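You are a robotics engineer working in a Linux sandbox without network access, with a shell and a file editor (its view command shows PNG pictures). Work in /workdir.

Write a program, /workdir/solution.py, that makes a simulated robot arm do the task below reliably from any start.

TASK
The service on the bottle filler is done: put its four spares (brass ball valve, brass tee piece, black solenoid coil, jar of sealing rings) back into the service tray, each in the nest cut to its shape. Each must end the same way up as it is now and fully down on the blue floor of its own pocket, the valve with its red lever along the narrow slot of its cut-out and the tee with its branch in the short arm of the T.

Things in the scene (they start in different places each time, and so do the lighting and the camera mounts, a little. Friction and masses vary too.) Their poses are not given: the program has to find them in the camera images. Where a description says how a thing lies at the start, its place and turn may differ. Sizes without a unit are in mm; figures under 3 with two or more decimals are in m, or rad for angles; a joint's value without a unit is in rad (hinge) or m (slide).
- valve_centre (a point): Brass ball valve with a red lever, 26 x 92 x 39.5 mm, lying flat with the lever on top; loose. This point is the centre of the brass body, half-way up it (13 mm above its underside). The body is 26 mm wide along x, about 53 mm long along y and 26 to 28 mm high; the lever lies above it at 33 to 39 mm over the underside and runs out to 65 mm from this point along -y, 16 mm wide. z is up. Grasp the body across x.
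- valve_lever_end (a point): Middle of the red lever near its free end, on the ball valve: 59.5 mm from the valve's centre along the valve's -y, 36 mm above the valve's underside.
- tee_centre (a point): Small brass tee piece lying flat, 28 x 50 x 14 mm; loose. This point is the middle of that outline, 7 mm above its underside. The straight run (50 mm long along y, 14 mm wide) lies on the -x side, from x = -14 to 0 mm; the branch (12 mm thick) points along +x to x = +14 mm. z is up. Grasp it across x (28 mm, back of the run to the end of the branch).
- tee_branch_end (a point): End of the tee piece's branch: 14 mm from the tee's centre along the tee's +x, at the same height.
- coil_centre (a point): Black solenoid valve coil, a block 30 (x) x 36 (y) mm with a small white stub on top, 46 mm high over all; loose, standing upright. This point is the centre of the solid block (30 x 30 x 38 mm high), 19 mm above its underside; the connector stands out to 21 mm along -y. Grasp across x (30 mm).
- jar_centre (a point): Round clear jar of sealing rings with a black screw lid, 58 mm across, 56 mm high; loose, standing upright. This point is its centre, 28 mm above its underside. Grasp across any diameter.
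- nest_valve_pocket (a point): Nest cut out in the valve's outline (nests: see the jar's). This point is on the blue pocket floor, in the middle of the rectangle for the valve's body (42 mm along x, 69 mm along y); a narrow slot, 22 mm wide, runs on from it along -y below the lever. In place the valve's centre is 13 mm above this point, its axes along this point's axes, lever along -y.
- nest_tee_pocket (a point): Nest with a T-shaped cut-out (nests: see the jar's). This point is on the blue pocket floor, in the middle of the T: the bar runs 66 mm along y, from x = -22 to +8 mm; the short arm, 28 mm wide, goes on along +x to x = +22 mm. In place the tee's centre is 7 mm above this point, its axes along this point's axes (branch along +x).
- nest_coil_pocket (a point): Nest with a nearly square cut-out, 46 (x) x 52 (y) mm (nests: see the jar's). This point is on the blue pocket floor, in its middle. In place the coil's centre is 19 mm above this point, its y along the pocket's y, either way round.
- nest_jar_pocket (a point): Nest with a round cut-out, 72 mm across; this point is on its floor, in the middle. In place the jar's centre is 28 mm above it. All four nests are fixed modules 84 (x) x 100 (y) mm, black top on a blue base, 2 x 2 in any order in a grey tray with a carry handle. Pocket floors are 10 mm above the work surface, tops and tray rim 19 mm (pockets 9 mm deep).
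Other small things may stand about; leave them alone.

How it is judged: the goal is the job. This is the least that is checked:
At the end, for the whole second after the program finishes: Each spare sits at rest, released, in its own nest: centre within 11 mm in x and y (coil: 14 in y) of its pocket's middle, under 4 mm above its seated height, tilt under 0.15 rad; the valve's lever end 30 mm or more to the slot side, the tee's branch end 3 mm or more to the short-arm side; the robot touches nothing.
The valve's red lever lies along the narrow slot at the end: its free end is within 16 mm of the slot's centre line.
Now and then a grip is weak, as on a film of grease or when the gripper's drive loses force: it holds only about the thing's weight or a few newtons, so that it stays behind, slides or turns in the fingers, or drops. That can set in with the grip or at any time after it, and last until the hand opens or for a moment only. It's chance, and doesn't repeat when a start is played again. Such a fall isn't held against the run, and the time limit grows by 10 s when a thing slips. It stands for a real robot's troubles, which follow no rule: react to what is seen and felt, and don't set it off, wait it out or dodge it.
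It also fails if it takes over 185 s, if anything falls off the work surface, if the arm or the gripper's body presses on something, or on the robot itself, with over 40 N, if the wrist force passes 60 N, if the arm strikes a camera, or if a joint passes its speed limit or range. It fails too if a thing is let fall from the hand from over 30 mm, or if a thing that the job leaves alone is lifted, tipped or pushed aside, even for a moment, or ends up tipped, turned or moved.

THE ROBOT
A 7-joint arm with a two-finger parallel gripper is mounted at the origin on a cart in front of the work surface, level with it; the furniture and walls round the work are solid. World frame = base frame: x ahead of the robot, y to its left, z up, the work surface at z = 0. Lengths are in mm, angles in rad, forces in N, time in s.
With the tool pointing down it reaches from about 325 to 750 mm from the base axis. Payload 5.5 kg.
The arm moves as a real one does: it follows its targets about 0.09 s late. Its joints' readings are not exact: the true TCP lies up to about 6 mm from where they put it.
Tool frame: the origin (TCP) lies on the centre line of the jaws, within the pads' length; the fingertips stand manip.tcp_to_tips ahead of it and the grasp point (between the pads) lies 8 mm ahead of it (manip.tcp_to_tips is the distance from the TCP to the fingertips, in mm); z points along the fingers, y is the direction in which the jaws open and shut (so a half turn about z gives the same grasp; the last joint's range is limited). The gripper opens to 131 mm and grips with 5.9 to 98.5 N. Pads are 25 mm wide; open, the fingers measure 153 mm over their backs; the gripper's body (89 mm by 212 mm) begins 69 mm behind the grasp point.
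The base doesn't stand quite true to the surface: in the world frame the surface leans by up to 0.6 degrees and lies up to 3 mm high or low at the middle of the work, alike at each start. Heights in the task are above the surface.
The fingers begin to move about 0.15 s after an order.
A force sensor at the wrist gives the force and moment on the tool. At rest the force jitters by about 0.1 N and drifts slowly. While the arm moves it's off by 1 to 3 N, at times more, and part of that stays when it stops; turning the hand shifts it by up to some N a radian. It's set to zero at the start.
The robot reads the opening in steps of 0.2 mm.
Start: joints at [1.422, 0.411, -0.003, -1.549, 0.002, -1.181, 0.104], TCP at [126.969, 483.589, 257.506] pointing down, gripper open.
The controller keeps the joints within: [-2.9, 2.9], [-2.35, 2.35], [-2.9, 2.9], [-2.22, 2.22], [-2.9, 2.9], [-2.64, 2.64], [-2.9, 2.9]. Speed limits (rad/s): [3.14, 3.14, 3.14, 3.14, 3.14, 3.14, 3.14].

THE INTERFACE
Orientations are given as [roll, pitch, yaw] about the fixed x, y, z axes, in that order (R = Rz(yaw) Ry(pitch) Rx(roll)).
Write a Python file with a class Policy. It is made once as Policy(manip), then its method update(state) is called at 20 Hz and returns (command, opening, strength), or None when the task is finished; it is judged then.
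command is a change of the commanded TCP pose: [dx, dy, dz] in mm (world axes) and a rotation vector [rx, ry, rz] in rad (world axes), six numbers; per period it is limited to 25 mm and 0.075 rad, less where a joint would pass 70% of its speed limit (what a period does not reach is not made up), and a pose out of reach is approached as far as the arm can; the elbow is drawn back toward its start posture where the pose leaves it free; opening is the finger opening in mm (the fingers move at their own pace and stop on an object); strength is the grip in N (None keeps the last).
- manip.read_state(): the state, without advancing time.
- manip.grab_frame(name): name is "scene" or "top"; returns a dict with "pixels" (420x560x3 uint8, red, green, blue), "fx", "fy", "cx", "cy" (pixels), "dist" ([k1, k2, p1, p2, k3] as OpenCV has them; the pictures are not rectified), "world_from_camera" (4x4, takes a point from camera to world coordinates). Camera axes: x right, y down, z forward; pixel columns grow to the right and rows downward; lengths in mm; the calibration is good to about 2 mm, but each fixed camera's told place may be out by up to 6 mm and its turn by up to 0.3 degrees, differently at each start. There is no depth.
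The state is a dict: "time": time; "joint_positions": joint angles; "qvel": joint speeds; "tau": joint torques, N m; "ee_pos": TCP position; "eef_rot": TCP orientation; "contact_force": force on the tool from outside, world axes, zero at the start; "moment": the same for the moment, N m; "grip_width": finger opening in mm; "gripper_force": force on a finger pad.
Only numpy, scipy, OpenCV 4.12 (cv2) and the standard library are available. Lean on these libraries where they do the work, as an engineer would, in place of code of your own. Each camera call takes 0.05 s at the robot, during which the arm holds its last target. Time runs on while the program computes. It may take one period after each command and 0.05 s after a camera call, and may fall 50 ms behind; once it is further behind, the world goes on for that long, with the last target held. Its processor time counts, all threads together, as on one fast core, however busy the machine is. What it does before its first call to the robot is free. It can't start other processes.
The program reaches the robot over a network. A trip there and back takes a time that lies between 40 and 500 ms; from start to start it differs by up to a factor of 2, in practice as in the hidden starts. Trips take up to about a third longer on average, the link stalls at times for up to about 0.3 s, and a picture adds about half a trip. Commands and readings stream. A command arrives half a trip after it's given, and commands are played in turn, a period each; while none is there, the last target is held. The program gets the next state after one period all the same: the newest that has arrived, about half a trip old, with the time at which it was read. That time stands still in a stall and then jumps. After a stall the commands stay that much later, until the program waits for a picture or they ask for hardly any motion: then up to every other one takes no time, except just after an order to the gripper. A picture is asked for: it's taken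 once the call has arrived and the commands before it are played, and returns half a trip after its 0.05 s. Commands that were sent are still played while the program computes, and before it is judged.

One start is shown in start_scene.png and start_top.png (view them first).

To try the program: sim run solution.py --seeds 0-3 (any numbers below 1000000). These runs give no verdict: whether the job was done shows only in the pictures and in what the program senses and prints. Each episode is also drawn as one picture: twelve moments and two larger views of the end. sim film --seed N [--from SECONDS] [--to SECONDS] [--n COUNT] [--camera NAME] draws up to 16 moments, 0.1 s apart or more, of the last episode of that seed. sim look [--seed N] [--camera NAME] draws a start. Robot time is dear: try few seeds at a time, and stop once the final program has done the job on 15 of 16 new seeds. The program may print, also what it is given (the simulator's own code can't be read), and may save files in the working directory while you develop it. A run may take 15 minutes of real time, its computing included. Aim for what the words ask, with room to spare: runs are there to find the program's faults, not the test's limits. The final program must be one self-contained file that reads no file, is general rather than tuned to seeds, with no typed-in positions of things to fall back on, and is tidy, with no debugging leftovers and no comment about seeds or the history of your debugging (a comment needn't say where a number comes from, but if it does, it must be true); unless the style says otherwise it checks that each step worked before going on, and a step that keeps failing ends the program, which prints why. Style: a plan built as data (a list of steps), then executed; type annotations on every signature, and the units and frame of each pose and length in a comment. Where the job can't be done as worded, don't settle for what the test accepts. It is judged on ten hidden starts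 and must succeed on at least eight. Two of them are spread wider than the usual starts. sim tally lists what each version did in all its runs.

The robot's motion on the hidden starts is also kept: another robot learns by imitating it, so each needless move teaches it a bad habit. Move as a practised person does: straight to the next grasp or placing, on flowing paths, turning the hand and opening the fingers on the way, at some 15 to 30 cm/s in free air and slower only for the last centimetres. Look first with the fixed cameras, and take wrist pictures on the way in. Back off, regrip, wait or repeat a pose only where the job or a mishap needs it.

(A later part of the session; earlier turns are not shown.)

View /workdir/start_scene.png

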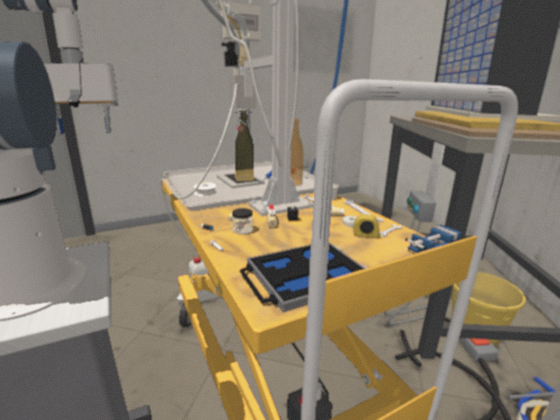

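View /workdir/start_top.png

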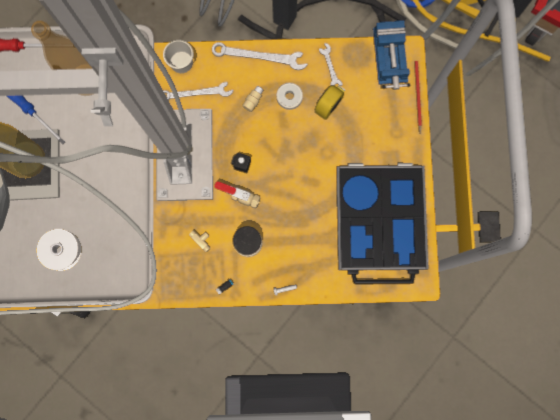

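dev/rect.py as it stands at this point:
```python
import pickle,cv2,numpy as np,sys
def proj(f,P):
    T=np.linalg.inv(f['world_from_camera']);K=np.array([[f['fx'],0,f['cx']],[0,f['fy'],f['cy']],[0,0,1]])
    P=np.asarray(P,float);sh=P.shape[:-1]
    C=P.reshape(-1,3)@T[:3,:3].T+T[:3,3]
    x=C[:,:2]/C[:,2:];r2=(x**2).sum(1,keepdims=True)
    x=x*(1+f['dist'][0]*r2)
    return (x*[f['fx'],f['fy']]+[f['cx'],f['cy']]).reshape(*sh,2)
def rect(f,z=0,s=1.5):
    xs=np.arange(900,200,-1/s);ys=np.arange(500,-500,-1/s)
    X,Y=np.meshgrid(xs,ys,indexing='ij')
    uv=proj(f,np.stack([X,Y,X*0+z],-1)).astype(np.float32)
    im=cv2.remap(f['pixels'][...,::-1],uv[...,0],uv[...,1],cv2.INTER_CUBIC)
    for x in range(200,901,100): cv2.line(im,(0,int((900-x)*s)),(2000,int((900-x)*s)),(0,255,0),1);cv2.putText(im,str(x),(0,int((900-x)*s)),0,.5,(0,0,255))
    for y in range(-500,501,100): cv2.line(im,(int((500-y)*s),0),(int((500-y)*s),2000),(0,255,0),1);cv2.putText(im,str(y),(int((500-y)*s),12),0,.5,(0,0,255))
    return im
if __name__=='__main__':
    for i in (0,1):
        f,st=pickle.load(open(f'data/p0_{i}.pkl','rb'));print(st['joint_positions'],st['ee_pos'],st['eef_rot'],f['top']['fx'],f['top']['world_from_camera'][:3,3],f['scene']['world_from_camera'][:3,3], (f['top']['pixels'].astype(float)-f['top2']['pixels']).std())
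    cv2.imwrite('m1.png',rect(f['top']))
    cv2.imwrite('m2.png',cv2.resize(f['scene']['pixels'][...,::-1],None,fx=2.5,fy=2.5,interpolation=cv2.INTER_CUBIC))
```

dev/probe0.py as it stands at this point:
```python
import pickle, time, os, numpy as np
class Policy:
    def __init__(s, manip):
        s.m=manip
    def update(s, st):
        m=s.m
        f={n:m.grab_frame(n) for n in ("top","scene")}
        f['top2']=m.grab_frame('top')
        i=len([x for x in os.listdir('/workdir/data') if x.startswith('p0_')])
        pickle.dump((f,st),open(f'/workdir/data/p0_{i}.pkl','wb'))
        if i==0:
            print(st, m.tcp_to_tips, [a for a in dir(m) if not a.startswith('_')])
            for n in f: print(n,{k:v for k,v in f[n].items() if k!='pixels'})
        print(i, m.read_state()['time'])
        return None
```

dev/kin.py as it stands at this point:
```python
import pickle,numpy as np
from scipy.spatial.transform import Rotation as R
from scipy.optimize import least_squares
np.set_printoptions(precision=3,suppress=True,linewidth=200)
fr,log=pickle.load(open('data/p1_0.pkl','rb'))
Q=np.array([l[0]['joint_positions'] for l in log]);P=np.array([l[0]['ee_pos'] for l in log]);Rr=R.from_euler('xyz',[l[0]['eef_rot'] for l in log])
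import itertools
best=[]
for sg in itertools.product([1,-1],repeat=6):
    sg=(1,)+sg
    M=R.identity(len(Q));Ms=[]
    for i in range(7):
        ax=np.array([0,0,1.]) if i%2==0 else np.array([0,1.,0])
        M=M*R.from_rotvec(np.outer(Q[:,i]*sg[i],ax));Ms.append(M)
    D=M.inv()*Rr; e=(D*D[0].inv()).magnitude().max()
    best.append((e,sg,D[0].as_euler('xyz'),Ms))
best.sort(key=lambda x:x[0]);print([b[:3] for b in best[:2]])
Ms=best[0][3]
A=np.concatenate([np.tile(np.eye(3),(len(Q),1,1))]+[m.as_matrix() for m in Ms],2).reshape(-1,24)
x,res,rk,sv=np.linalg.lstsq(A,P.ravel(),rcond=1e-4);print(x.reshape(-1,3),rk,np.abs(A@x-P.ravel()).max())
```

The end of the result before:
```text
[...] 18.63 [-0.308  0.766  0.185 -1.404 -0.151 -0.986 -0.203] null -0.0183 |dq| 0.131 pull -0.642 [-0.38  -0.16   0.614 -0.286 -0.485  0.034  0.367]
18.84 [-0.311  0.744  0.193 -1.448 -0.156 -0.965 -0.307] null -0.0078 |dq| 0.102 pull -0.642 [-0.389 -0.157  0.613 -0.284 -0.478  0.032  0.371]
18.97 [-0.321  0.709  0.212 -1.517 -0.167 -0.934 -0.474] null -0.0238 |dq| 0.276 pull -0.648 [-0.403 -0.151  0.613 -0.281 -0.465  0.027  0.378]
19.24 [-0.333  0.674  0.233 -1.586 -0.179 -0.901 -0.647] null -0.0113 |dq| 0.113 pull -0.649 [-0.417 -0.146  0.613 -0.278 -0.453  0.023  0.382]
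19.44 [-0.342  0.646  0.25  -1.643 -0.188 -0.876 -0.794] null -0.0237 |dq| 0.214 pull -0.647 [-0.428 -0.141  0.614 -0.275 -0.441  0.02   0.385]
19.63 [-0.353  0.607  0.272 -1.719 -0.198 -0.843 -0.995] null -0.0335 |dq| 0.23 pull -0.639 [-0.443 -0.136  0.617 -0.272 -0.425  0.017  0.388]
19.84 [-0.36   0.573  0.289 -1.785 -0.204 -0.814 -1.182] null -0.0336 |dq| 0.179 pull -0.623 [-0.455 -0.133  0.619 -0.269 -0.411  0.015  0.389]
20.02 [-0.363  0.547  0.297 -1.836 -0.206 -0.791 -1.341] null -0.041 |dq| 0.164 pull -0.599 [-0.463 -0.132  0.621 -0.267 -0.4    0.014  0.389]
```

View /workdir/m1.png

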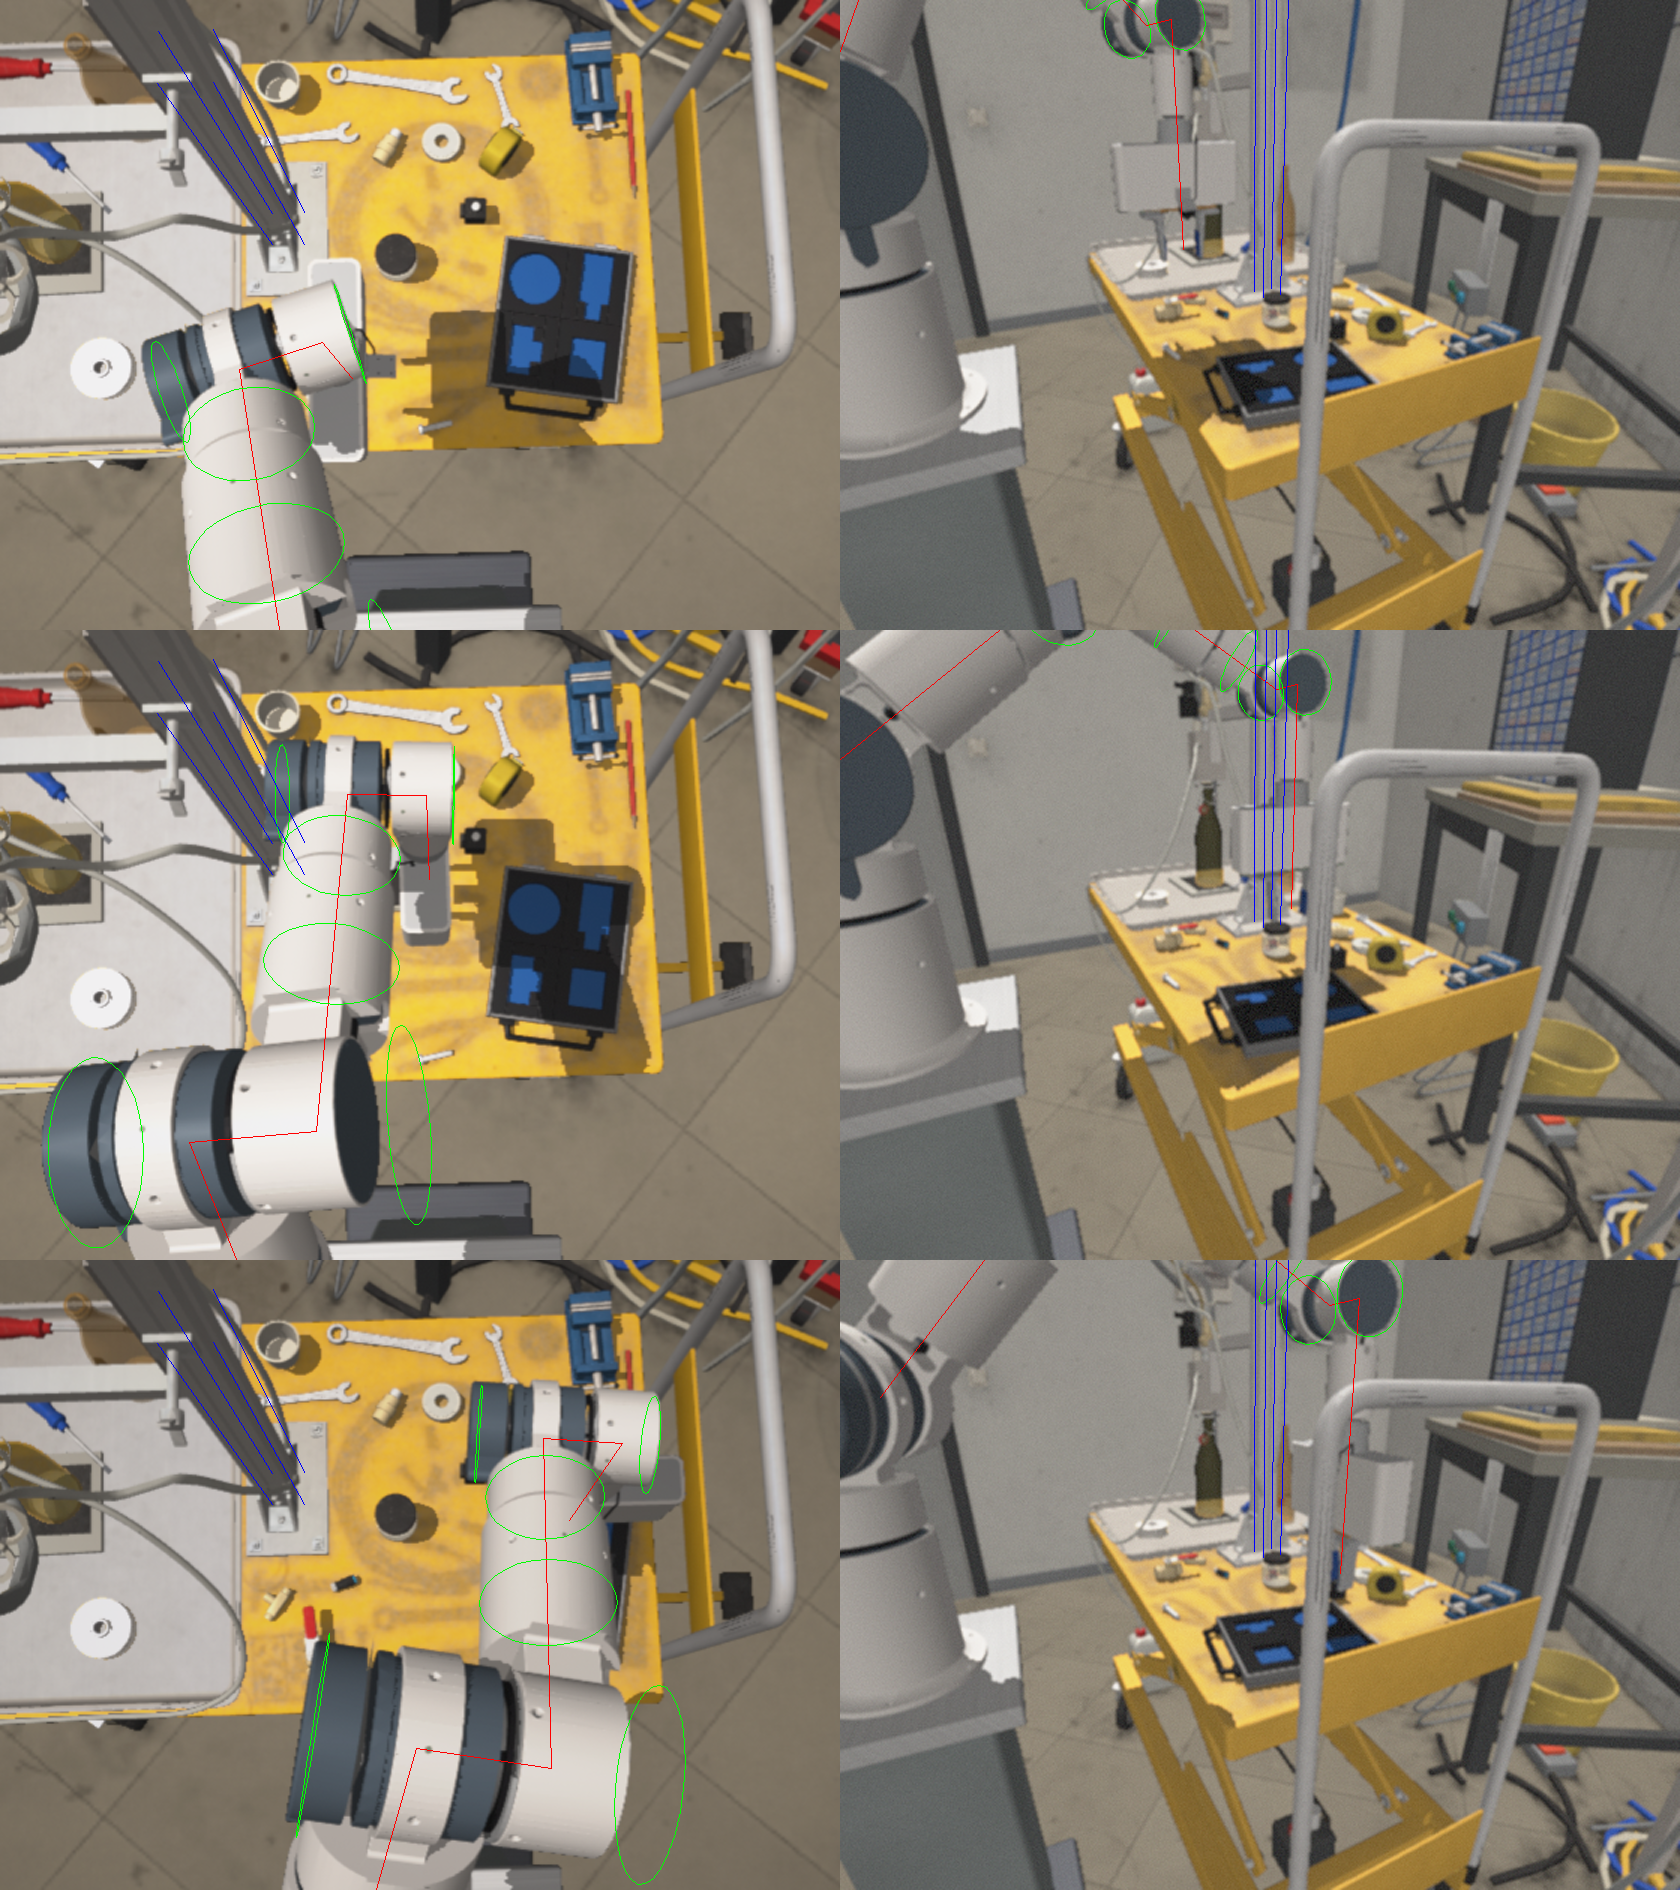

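```bash
cd /workdir; cat > dev/probe2.py <<'E'
import pickle, time, os, numpy as np, cv2
from scipy.spatial.transform import Rotation as R
def down(yaw): return R.from_euler('xyz',[np.pi,0,yaw])
def proj(f,P):
    T=np.linalg.inv(f['world_from_camera'])
    P=np.asarray(P,float);sh=P.shape[:-1]
    C=P.reshape(-1,3)@T[:3,:3].T+T[:3,3]
    x=C[:,:2]/C[:,2:];r2=(x**2).sum(1,keepdims=True)
    x=x*(1+f['dist'][0]*r2)
    return (x*[f['fx'],f['fy']]+[f['cx'],f['cy']]).reshape(*sh,2)
class Policy:
    def __init__(s, manip):
        s.m=manip; s.g=None; s.log=[]; s.fr=[]; s.op=131; s.touch=[]
    def move(s,p,yaw,v=300):
        p=np.array(p,float); p0=s.p.copy(); y0=s.yaw
        n=int(max(np.linalg.norm(p-p0)/v*1.5,abs(yaw-y0)/1.2*1.5,.3)*20)+1
        for i in range(1,n+1):
            u=i/n; u=u*u*(3-2*u)
            q=p0+(p-p0)*u; y=y0+(yaw-y0)*u
            d=np.r_[q-s.p,(down(y)*s.R.inv()).as_rotvec()]
            s.p=q; s.yaw=y; s.R=down(y)
            yield d
    def wait(s,n):
        for i in range(n): yield np.zeros(6)
    def snap(s,names=("top","scene")):
        f={n:s.m.grab_frame(n) for n in names}
        s.fr.append((f,s.m.read_state(),s.p.copy(),s.yaw))
    def run(s):
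        s.p=np.array([126.969, 483.589, 257.506]); s.yaw=s.st['eef_rot'][2]; s.R=down(s.yaw)
        s.snap()
        f=s.fr[0][0]['top']
        X,Y=np.meshgrid(np.arange(380,760,2),np.arange(-280,250,2),indexing='ij')
        uv=proj(f,np.stack([X,Y,0*X],-1)).astype(np.float32)
        im=cv2.remap(f['pixels'],uv[...,0],uv[...,1],1).astype(float)
        free=((im[...,0]-im[...,2])/im[...,0]>.42)&(im[...,0]>130)&(im[...,1]>.6*im[...,0])
        d=cv2.distanceTransform(cv2.copyMakeBorder(free.astype(np.uint8),1,1,1,1,0),cv2.DIST_L2,5)[1:-1,1:-1]*2
        s.op=4
        yield from s.move([330,260,170],1.4)
        for (x,y),yaw in (((450,170),0.8),((460,-10),0.),((680,-20),1.2),((720,-170),1.57)):
            c=np.hypot(X-x,Y-y)+1000*(d<34)+1000*((X>560)&(Y>0));i=np.unravel_index(c.argmin(),c.shape);x,y=X[i],Y[i]
            yield from s.move([x,y,100],yaw)
            yield from s.move([x,y,29],yaw)
            yield from s.wait(2)
            s.snap()
            yield from s.wait(2)
            f0=s.st['contact_force'][2];k=len(s.log)
            while s.st['contact_force'][2]-f0<2 and s.p[2]>6:
                s.p[2]-=.2; yield np.array([0,0,-.2,0,0,0])
            yield from s.wait(8)
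            s.touch.append((k,len(s.log)))
            yield from s.move([x,y,100],yaw)
    def update(s, st):
        s.st=st
        if s.g is None: s.g=s.run()
        try: d=next(s.g)
        except StopIteration:
            pickle.dump((s.fr,s.log,s.touch),open(f'/workdir/data/p2_{int(time.time()*1000)%10**9}.pkl','wb')); return None
        s.log.append((st,s.p.copy(),s.yaw,s.op))
        return d,s.op,20
E
time sim run dev/probe2.py --seeds 3; cat > dev/t.py <<'E'
import pickle,cv2,numpy as np,glob,sys
np.set_printoptions(precision=2,suppress=True,linewidth=200)
for fn in sorted(glob.glob('data/p2_*')):
  fr,log,T=pickle.load(open(fn,'rb'));print(fn)
  for a,b in T:
    f0=log[a][0]['contact_force'][2]
    k=next(i for i in range(a,b) if log[i][0]['contact_force'][2]-f0>1)
    print(log[k][0]['ee_pos'],log[k-1][0]['ee_pos'][2].round(2),'end',log[b-1][1],log[b-1][0]['ee_pos'],log[b-1][0]['contact_force'])
    if len(sys.argv)>1:
      for st,p,y,op in log[k-2:b]: print('   ',round(st['time'],2),p[2].round(2),st['ee_pos'],st['contact_force'],st['moment'])
E
python3 dev/t.py v
```

```text
seed 3: ran (30.75 s)
  peaks (forces smoothed over 0.04 s; joint_speed as a share of its limit): {'wrist_N': 48.09, 'joint_speed': 0.31}
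seed 3 drawn, picture: /workdir/pics/film_4_3.png
1 run
data/p2_222833624.pkl
[454.14 182.08  17.16] 17.43 end [454.  182.   15.4] [454.16 182.08  17.01] [-5.58  1.09 24.48]
    7.99 15.6 [454.24 182.16  17.78] [ 0.12 -0.29 -0.26] [-0.02 -0.02 -0.  ]
    8.04 15.4 [454.16 182.11  17.43] [ 0.14 -0.22 -0.06] [-0.02 -0.01 -0.01]
    8.09 15.4 [454.14 182.08  17.16] [ 0.07 -0.01  2.68] [ 0.05  0.05 -0.  ]
    8.14 15.4 [454.15 182.07  17.13] [-0.97  0.23  5.54] [ 0.09  0.26 -0.01]
    8.18 15.4 [454.15 182.08  17.09] [-1.9  -0.13 10.11] [ 0.06  0.56 -0.01]
    8.23 15.4 [454.16 182.08  17.08] [-2.62  0.45 12.42] [ 0.1   0.72 -0.01]
    8.29 15.4 [454.16 182.07  17.06] [-3.49  0.55 15.54] [ 0.12  0.92 -0.02]
    8.32 15.4 [454.16 182.07  17.05] [-4.18  0.58 17.46] [ 0.13  1.06 -0.02]
    8.38 15.4 [454.16 182.08  17.03] [-5.05  0.57 21.28] [ 0.17  1.27 -0.02]
    8.44 15.4 [454.16 182.08  17.01] [-5.58  1.09 24.48] [ 0.18  1.49 -0.01]
[460.89  -9.87  18.19] 18.3 end [460.  -10.   15.4] [460.91  -9.89  17.99] [-5.97  4.36 33.46]
    14.79 15.6 [460.85  -9.86  18.42] [-0.28 -0.29 -0.52] [-0.03 -0.    0.  ]
    14.84 15.4 [460.9   -9.85  18.3 ] [-0.51 -0.77 -0.63] [-0.04  0.02 -0.  ]
    14.9 15.4 [460.89  -9.87  18.19] [-0.93 -0.26  2.58] [ 0.09  0.15 -0.01]
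    14.93 15.4 [460.9   -9.87  18.12] [-1.37  0.71  8.88] [ 0.23  0.33 -0.01]
    15.0 15.4 [460.91  -9.88  18.06] [-2.91  2.11 17.38] [ 0.51  0.7  -0.02]
    15.05 15.4 [460.91  -9.88  18.05] [-3.59  2.16 20.98] [ 0.63  0.89 -0.05]
    15.1 15.4 [460.91  -9.89  18.03] [-4.3   2.71 24.26] [ 0.71  1.03 -0.04]
    15.15 15.4 [460.92  -9.88  18.02] [-4.68  3.46 27.46] [ 0.81  1.19 -0.02]
    15.2 15.4 [460.91  -9.88  18.  ] [-5.3   3.56 30.54] [ 0.91  1.37 -0.02]
    15.25 15.4 [460.91  -9.89  17.99] [-5.97  4.36 33.46] [ 1.    1.48 -0.01]
[680.01 -19.99  17.35] 17.47 end [680.  -20.   15.8] [680.02 -19.99  17.24] [-4.49  1.76 13.65]
    21.98 16.0 [679.99 -19.99  17.63] [ 0.15 -0.38 -0.08] [-0.01 -0.   -0.  ]
    22.02 15.8 [680.   -19.99  17.47] [-0.03 -0.01 -0.24] [-0.   -0.   -0.02]
    22.07 15.8 [680.01 -19.99  17.35] [-0.48  0.12  2.13] [ 0.05  0.18 -0.01]
    22.13 15.8 [680.01 -20.    17.32] [-0.86  0.51  4.14] [ 0.09  0.31 -0.01]
    22.18 15.8 [680.01 -20.    17.31] [-1.57  0.68  5.51] [ 0.15  0.48 -0.03]
    22.22 15.8 [680.02 -20.    17.29] [-2.48  0.71  7.22] [ 0.19  0.62 -0.02]
    22.28 15.8 [680.01 -19.99  17.27] [-2.96  1.41  9.73] [ 0.27  0.8  -0.01]
    22.33 15.8 [680.01 -20.    17.26] [-3.62  1.5  11.22] [ 0.31  0.93 -0.02]
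    22.38 15.8 [680.01 -19.99  17.25] [-4.25  1.69 12.83] [ 0.35  1.08 -0.04]
    22.43 15.8 [680.02 -19.99  17.24] [-4.49  1.76 13.65] [0.38 1.18 0.  ]
[ 720.01 -170.     18.1 ] 18.24 end [ 720.  -170.    16.6] [ 720.03 -170.01   17.98] [-3.49  2.08 11.23]
    28.23 16.8 [ 720.   -169.99   18.43] [ 0.03 -0.54 -0.49] [-0.03  0.01 -0.  ]
    28.27 16.6 [ 719.99 -170.     18.24] [-0.22 -0.42 -0.17] [-0.03  0.    0.  ]
    28.32 16.6 [ 720.01 -170.     18.1 ] [-0.4  -0.03  1.96] [0.05 0.1  0.02]
    28.36 16.6 [ 720.01 -170.01   18.1 ] [-0.91  0.25  1.47] [ 0.08  0.14 -0.02]
    28.43 16.6 [ 720.01 -170.02   18.06] [-1.1   0.62  3.79] [ 0.16  0.33 -0.02]
    28.48 16.6 [ 720.02 -170.01   18.03] [-1.8   1.11  6.24] [ 0.28  0.52 -0.01]
    28.52 16.6 [ 720.03 -170.     18.02] [-2.3   1.32  7.38] [ 0.32  0.65 -0.03]
    28.57 16.6 [ 720.03 -170.01   18.  ] [-2.59  1.68  8.84] [ 0.38  0.77 -0.01]
    28.62 16.6 [ 720.03 -170.01   17.98] [-3.08  1.82 10.25] [ 0.47  0.88 -0.01]
    28.68 16.6 [ 720.03 -170.01   17.98] [-3.49  2.08 11.23] [ 0.52  0.97 -0.01]

real	0m33.117s
user	0m0.038s
sys	0m0.003s
```

```bash
cd /workdir; python3 - <<'E'
s=open('dev/probe2.py').read()
s=s.replace("            yield from s.wait(8)\n","            s.p[2]+=4; yield np.array([0,0,4.,0,0,0])\n            yield from s.wait(2)\n").replace("[x,y,29]","[x,y,26]").replace("-f0<2 ","-f0<1.5 ")
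s=s.replace("((450,170),0.8),((460,-10),0.),((680,-20),1.2),((720,-170),1.57)","((450,170),0.4),((680,-20),-.5),((720,-170),0.3)")
open('dev/probe2.py','w').write(s)
E
sim run dev/probe2.py --seeds 11,15; python3 dev/t.py
```

```text
seed 11: ran (22.11 s)
  peaks (forces smoothed over 0.04 s; joint_speed as a share of its limit): {'wrist_N': 27.31, 'joint_speed': 0.42}
seed 15: ran (22.77 s)
  peaks (forces smoothed over 0.04 s; joint_speed as a share of its limit): {'wrist_N': 23.11, 'joint_speed': 0.42}
seed 11 drawn, picture: /workdir/pics/film_6_11.png
seed 15 drawn, picture: /workdir/pics/film_6_15.png
2 run
data/p2_222833624.pkl
[454.14 182.08  17.16] 17.43 end [454.  182.   15.4] [454.16 182.08  17.01] [-5.58  1.09 24.48]
[460.89  -9.87  18.19] 18.3 end [460.  -10.   15.4] [460.91  -9.89  17.99] [-5.97  4.36 33.46]
[680.01 -19.99  17.35] 17.47 end [680.  -20.   15.8] [680.02 -19.99  17.24] [-4.49  1.76 13.65]
[ 720.01 -170.     18.1 ] 18.24 end [ 720.  -170.    16.6] [ 720.03 -170.01   17.98] [-3.49  2.08 11.23]
data/p2_222874282.pkl
[444.04 105.99  17.61] 17.73 end [444.  106.   19.8] [444.04 105.99  17.54] [-2.57  1.34 11.66]
[680.01 -20.03  17.48] 17.48 end [680.  -20.   19.6] [680.02 -20.04  17.42] [-2.58  1.75  6.94]
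[ 714.   -184.     18.18] 18.26 end [ 714.  -184.    20.4] [ 714.02 -184.01   18.14] [-1.82  0.85  4.31]
data/p2_222877307.pkl
[482.02 181.98  17.09] 17.17 end [482.  182.   19.2] [482.03 181.98  17.04] [-1.77  0.02  8.64]
[680.01 -20.02  17.46] 17.57 end [680.  -20.   19.6] [680.01 -20.03  17.43] [-1.27 -0.24  4.67]
[ 720.01 -170.     18.09] 18.2 end [ 720. -170.   20.] [ 720.03 -170.01   18.02] [-1.41  0.54  6.71]
```

```bash
cd /workdir; cat > dev/t2.py <<'E'
import pickle,cv2,numpy as np,glob,sys
sys.path.insert(0,'dev')
from rect import proj
np.set_printoptions(precision=1,suppress=True,linewidth=200)
A=[];b=[]
F=[pickle.load(open(f'data/p0_{i}.pkl','rb'))[0] for i in (0,1)]+[pickle.load(open('data/p1_0.pkl','rb'))[0][0][0]]
for fn in sorted(glob.glob('data/p2_*')):
  fr,log,T=pickle.load(open(fn,'rb'));F.append(fr[0][0])
  for a,e in T:
    f0=log[a][0]['contact_force'][2]
    k=next(i for i in range(a,e) if log[i][0]['contact_force'][2]-f0>1);p=log[k][0]['ee_pos'];A.append([1,p[0]-550,p[1]]);b.append(p[2]+.05)
x=np.linalg.lstsq(A,b,rcond=None)[0];print(list(x),list(np.round(np.array(A)@x-b,2)))
f=F[1]
z=lambda a,k:cv2.resize(a[...,::-1],None,fx=k,fy=k,interpolation=cv2.INTER_CUBIC)
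def grid(im,k,x0,y0):
    for u in range(0,560,20):
        cv2.putText(im,str(u),(int((u-x0+.5)*k),12),0,.4,(0,0,255));cv2.putText(im,str(u),(0,int((u-y0+.5)*k)),0,.4,(0,0,255))
        for v in range(0,420,20): cv2.circle(im,(int((u-x0+.5)*k),int((v-y0+.5)*k)),1,(0,0,255),-1)
    return im
cv2.imwrite('m1.png',grid(z(f['top']['pixels'][:330],3),3,0,0))
cv2.imwrite('m2.png',grid(z(f['scene']['pixels'][:340,160:],4),4,160,0))
pickle.dump(F,open('data/F.pkl','wb'))
E
python3 dev/t2.py
```

View /workdir/m1.png

View /workdir/m2.png

```text
[np.float64(17.849072952876316), np.float64(-0.0036681784795631746), np.float64(-0.005387376604898286)] [np.float64(0.01), np.float64(-0.01), np.float64(0.08), np.float64(-0.01), np.float64(0.01), np.float64(-0.05), np.float64(0.01), np.float64(-0.02), np.float64(-0.03), np.float64(0.0)]
```

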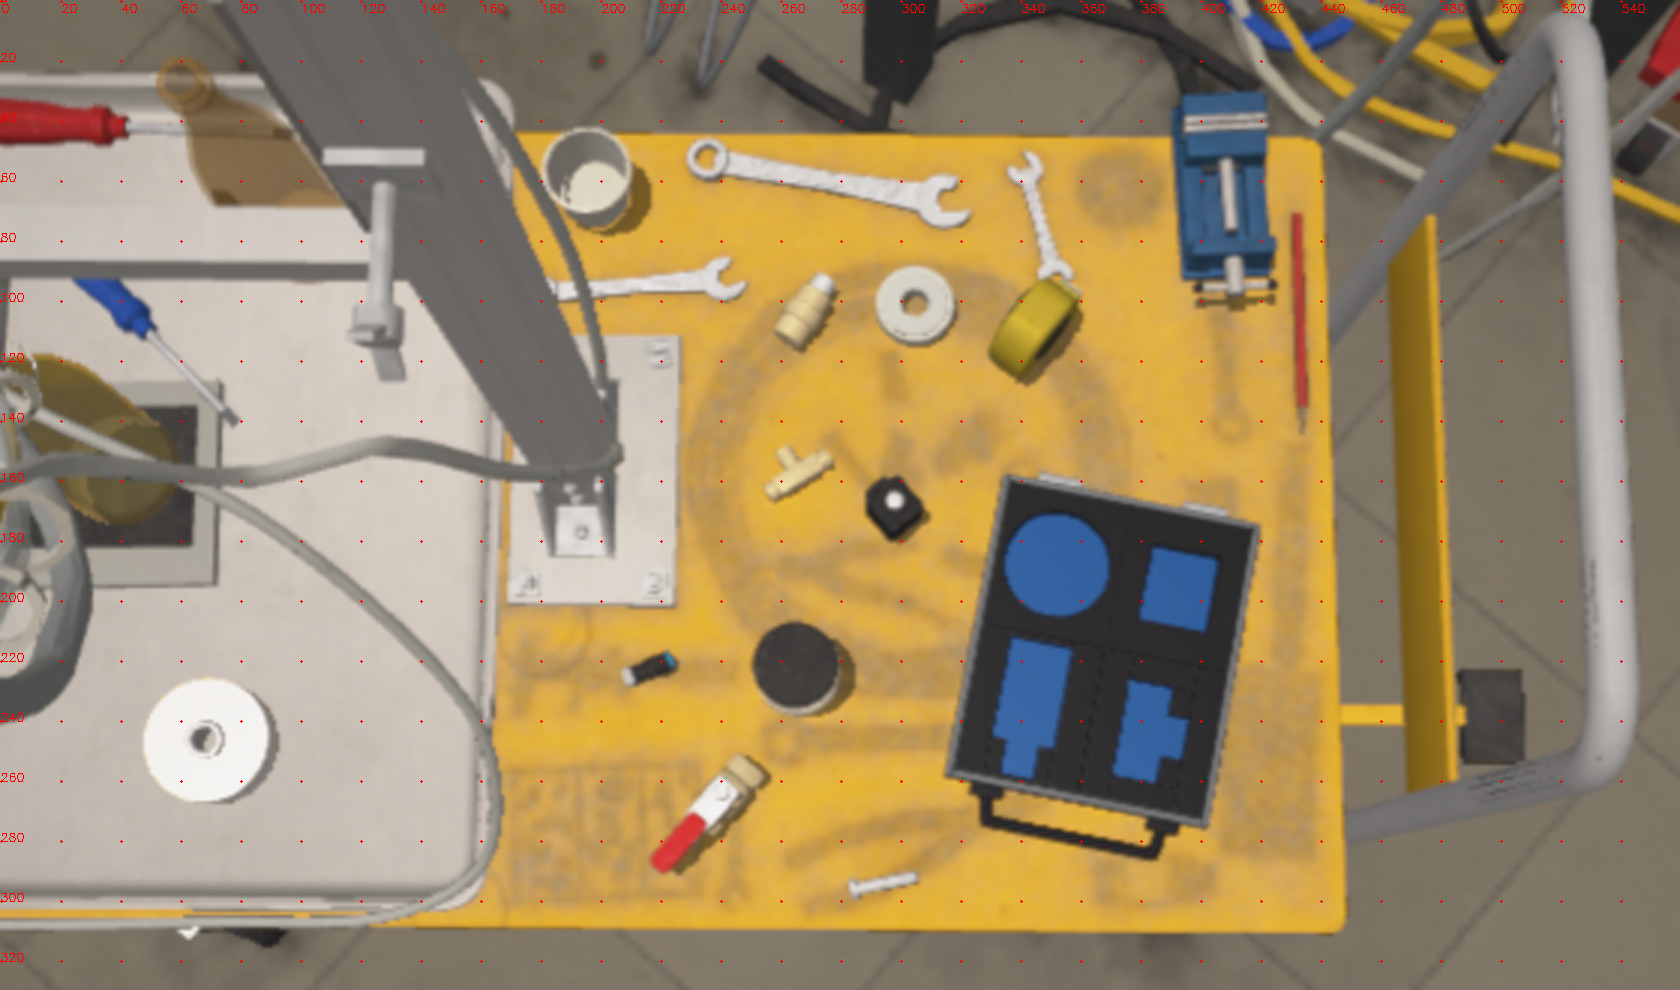

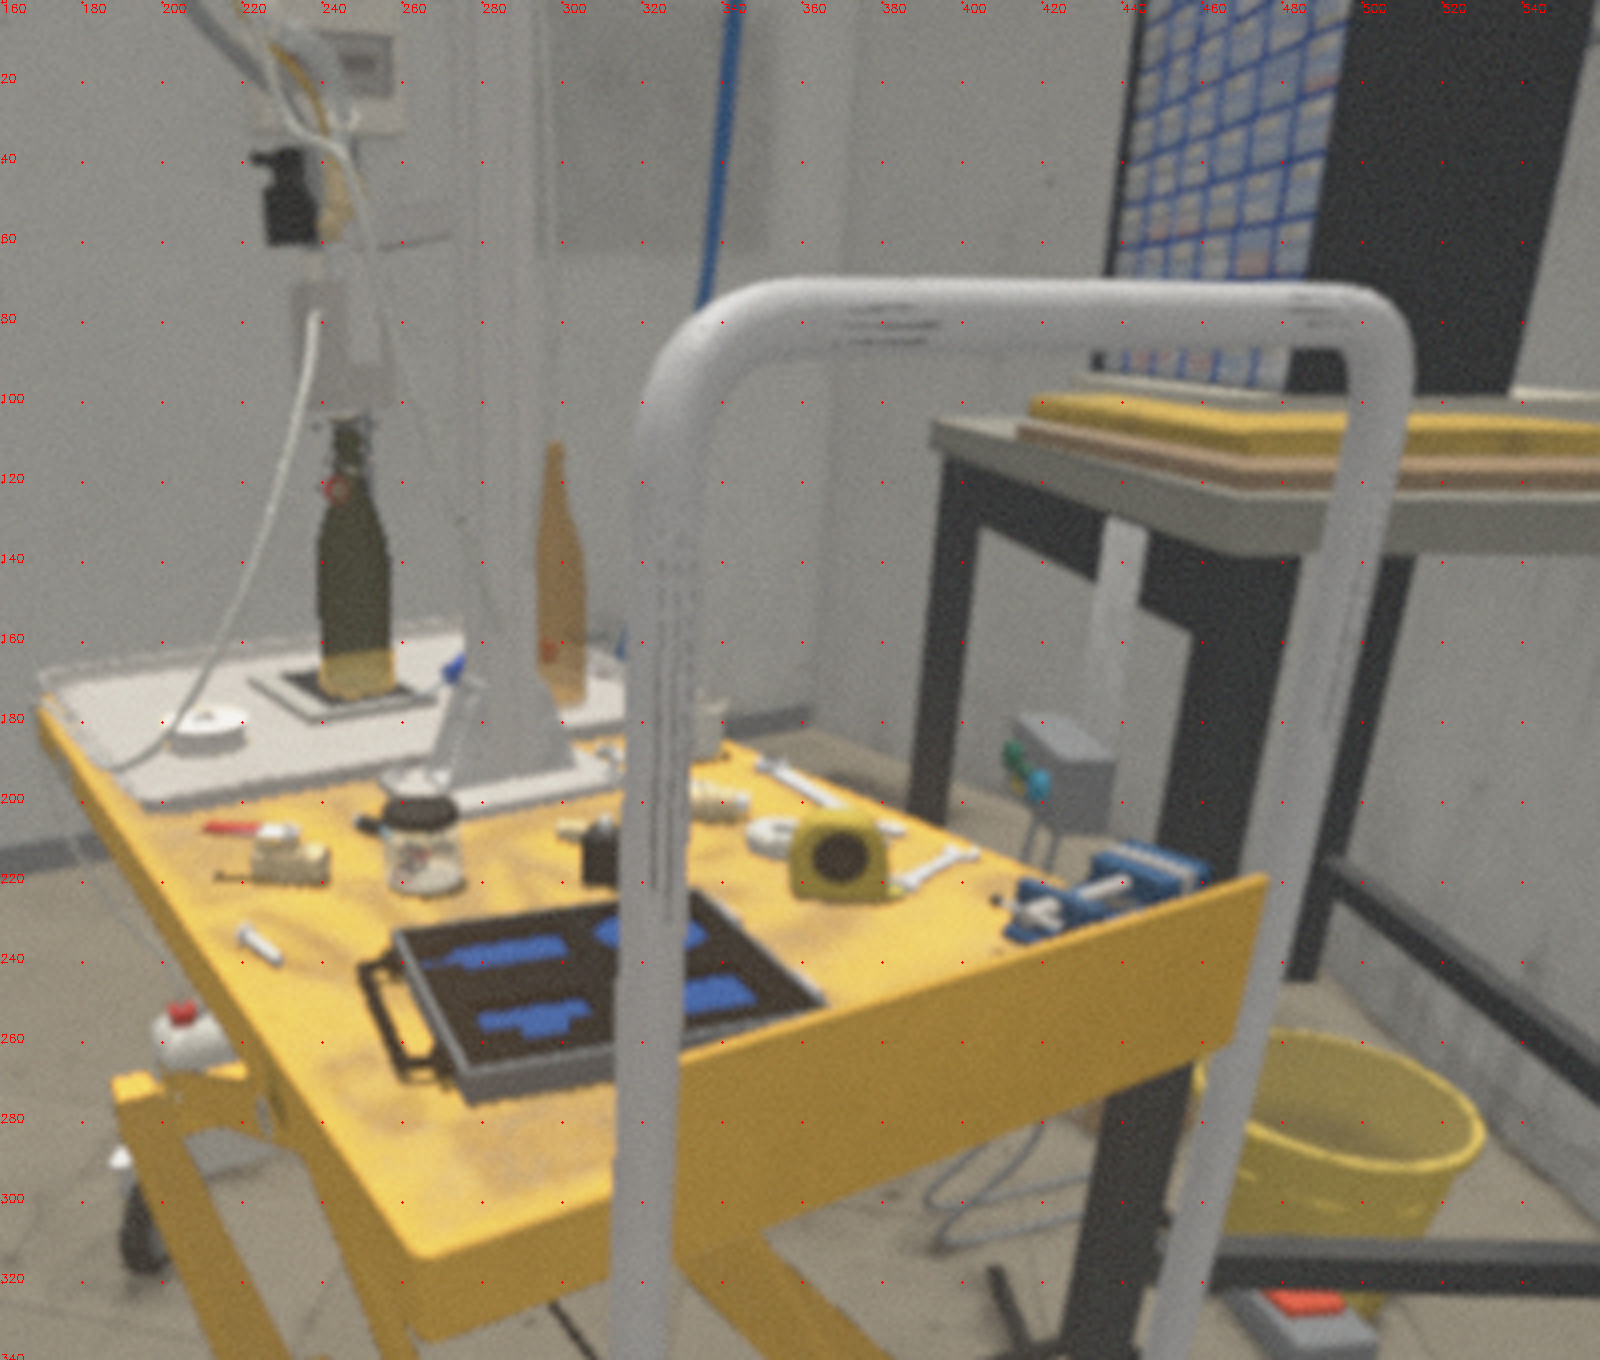

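```bash
cd /workdir; cat > dev/t3.py <<'E'
import pickle,cv2,numpy as np,sys
np.set_printoptions(precision=1,suppress=True,linewidth=200)
F=pickle.load(open('data/F.pkl','rb'));f=F[1]
def ray(f,uv):
    K=np.array([[f['fx'],0,f['cx']],[0,f['fy'],f['cy']],[0,0,1]]);x=cv2.undistortPoints(np.array([[uv]],float),K,f['dist'])[0,0]
    T=f['world_from_camera'];d=T[:3,:3]@np.r_[x,1];return T[:3,3],d/np.linalg.norm(d)
def tri(a,b):
    o1,d1=ray(f['top'],a);o2,d2=ray(f['scene'],b);t=np.linalg.lstsq(np.c_[d1,-d2],o2-o1,rcond=None)[0];p,q=o1+t[0]*d1,o2+t[1]*d2;return (p+q)/2,np.linalg.norm(p-q)
def poly(P,n=60):
    P=np.array(P,float);t=np.linspace(0,len(P)-1,n);return np.c_[np.interp(t,range(len(P)),P[:,0]),np.interp(t,range(len(P)),P[:,1])]
print('board far top',tri((477,72),(476,218)))
print('handle',tri((535,150),(400,78)),[min((tri(a,(u,78)) for a in poly([(527,30),(537,240)])),key=lambda r:r[1]) for u in(380,440)])
H=poly([(5,135),(60,160),(100,184),(140,218),(160,243),(165,268),(155,292),(125,306)],200)
for b in [(237,85),(235,100),(229,125),(220,148),(208,172),(198,187),(187,192)]: print('hose',min((tri(a,b) for a in H),key=lambda r:r[1]))
H=poly([(0,157),(40,154),(80,159),(127,148),(170,157),(205,153)],200)
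for b in [(235,33),(246,40),(252,60),(257,90),(268,118),(280,140)]: print('hose2',min((tri(a,b) for a in H),key=lambda r:r[1]))
# post faces
for uv in [(160,30),(180,72),(150,20),(80,10),(140,98),(178,160)]:
    o,d=ray(f['top'],uv);print('top az',uv,o[:2],d[:2]/np.linalg.norm(d[:2])*100, 'y at x=656,701',[ (o[1]+d[1]/d[0]*(x-o[0])).round(0) for x in (656,701)])
for uv in [(273,60),(292,60),(277,160),(293,160)]:
    o,d=ray(f['scene'],uv);print('scene',uv,'x at y=177,222',[ (o[0]+d[0]/d[1]*(y-o[1])).round(0) for y in (177,222)])
o,d=ray(f['top'],(125,105));print([o+d*(z-o[2])/d[2] for z in (380,420)])
E
python3 dev/t3.py
```

```text
board far top (array([ 826.7, -356.7,   95.6]), np.float64(1.8685021554361938))
handle (array([ 593.7, -345.2,  373.7]), np.float64(19.14178462172233)) [(array([ 535.3, -351.3,  369.9]), np.float64(1.6051902437424517)), (array([ 661.2, -351.6,  368.9]), np.float64(0.6959918184344904))]
hose (array([586.3, 364.6, 364. ]), np.float64(0.03747605556154692))
hose (array([556.4, 310.6, 319.2]), np.float64(0.0863949693345134))
hose (array([513.7, 262.1, 248.7]), np.float64(0.12505258433499641))
hose (array([471.1, 236.8, 185.9]), np.float64(0.5371633853442657))
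hose (array([427.4, 244.9, 115. ]), np.float64(0.7835028928354474))
hose (array([396.1, 267.3,  65.5]), np.float64(0.5769498829219046))
hose (array([370.3, 329.1,  35.4]), np.float64(0.6907000590458089))
hose2 (array([556.9, 271.3, 507.5]), np.float64(0.10106112883466693))
hose2 (array([572.5, 227.4, 484.1]), np.float64(0.040382066889906434))
hose2 (array([578.9, 206. , 430.2]), np.float64(0.024997448394496195))
hose2 (array([600.2, 230. , 348.2]), np.float64(0.061786973353691224))
hose2 (array([614.9, 190.2, 267.8]), np.float64(0.3566459152346305))
hose2 (array([636.6, 160.6, 203. ]), np.float64(3.216546825265858))
top az (160, 30) [357.5  29.2] [91.8 39.6] y at x=656,701 [np.float64(158.0), np.float64(177.0)]
top az (180, 72) [357.5  29.2] [92.1 38.9] y at x=656,701 [np.float64(155.0), np.float64(174.0)]
top az (150, 20) [357.5  29.2] [91.1 41.2] y at x=656,701 [np.float64(164.0), np.float64(184.0)]
top az (80, 10) [357.5  29.2] [83.  55.7] y at x=656,701 [np.float64(229.0), np.float64(260.0)]
top az (140, 98) [357.5  29.2] [83.4 55.2] y at x=656,701 [np.float64(227.0), np.float64(256.0)]
top az (178, 160) [357.5  29.2] [82.8 56. ] y at x=656,701 [np.float64(231.0), np.float64(261.0)]
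scene (273, 60) x at y=177,222 [np.float64(631.0), np.float64(653.0)]
scene (292, 60) x at y=177,222 [np.float64(693.0), np.float64(718.0)]
scene (277, 160) x at y=177,222 [np.float64(634.0), np.float64(656.0)]
scene (293, 160) x at y=177,222 [np.float64(692.0), np.float64(717.0)]
[array([665.7, 262.4, 380. ]), array([653. , 252.8, 420. ])]
```

```bash
cd /workdir; python3 - <<'E'
s=open('dev/probe2.py').read()
a=s.index("        f=s.fr[0][0]['top']");b=s.index("    def update")
s=s[:a]+'''        s.op=40
        yield from s.move([300,200,150],1.57)
        yield from s.move([450,190,75],1.57)
        yield from s.wait(10)
        f0=s.st['contact_force'].copy()
        while np.linalg.norm(s.st['contact_force']-f0)<3 and s.p[1]<226:
            s.p[1]+=.3; yield np.array([0,.3,0,0,0,0])
        print('hose',s.p,s.st['contact_force']-f0)
        s.p[1]-=4; yield np.array([0,-4,0,0,0,0.])
        for p,y in (([450,100,110],3.0),([450,100,110],3.5),([560,-100,110],-1.),([560,-100,110],-3.3)):
            yield from s.move(p,y)
            yield from s.wait(3)
            s.snap(('top',))
            st=s.m.read_state()
            print(p,y,st['ee_pos'].round(2),st['eef_rot'].round(3),st['joint_positions'].round(3))
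'''+s[b:].replace('p2_','p3_')
open('dev/probe3.py','w').write(s)
E
sim run dev/probe3.py --seeds 4
```

```text
seed 4: ran (25.08 s)
  peaks (forces smoothed over 0.04 s; joint_speed as a share of its limit): {'wrist_N': 2.04, 'joint_speed': 0.39}
  printed:
    hose [450. 226.  75.] [-0.3474457  -0.94608104  0.17439182]
    [450, 100, 110] 3.0 [449.76  99.8  109.88] [-3.141  0.     3.001] [ 0.206  0.48   0.17  -1.938 -0.118 -0.733 -2.556]
    [450, 100, 110] 3.5 [449.77  99.06 109.58] [ 3.141e+00 -2.000e-03 -2.788e+00] [-0.021  0.42   0.458 -2.054 -0.274 -0.728 -2.885]
    [560, -100, 110] -1.0 [560.23 -99.85 110.28] [-3.141  0.    -1.001] [ 0.065  0.821 -0.269 -1.378  0.238 -0.974  0.745]
    [560, -100, 110] -3.3 [ 560.08 -100.06  110.26] [3.141e+00 1.000e-03 2.982e+00] [ 0.178  0.953 -0.544 -1.273  0.509 -1.05   2.872]
seed 4 drawn, picture: /workdir/pics/film_7_4.png
1 run
```

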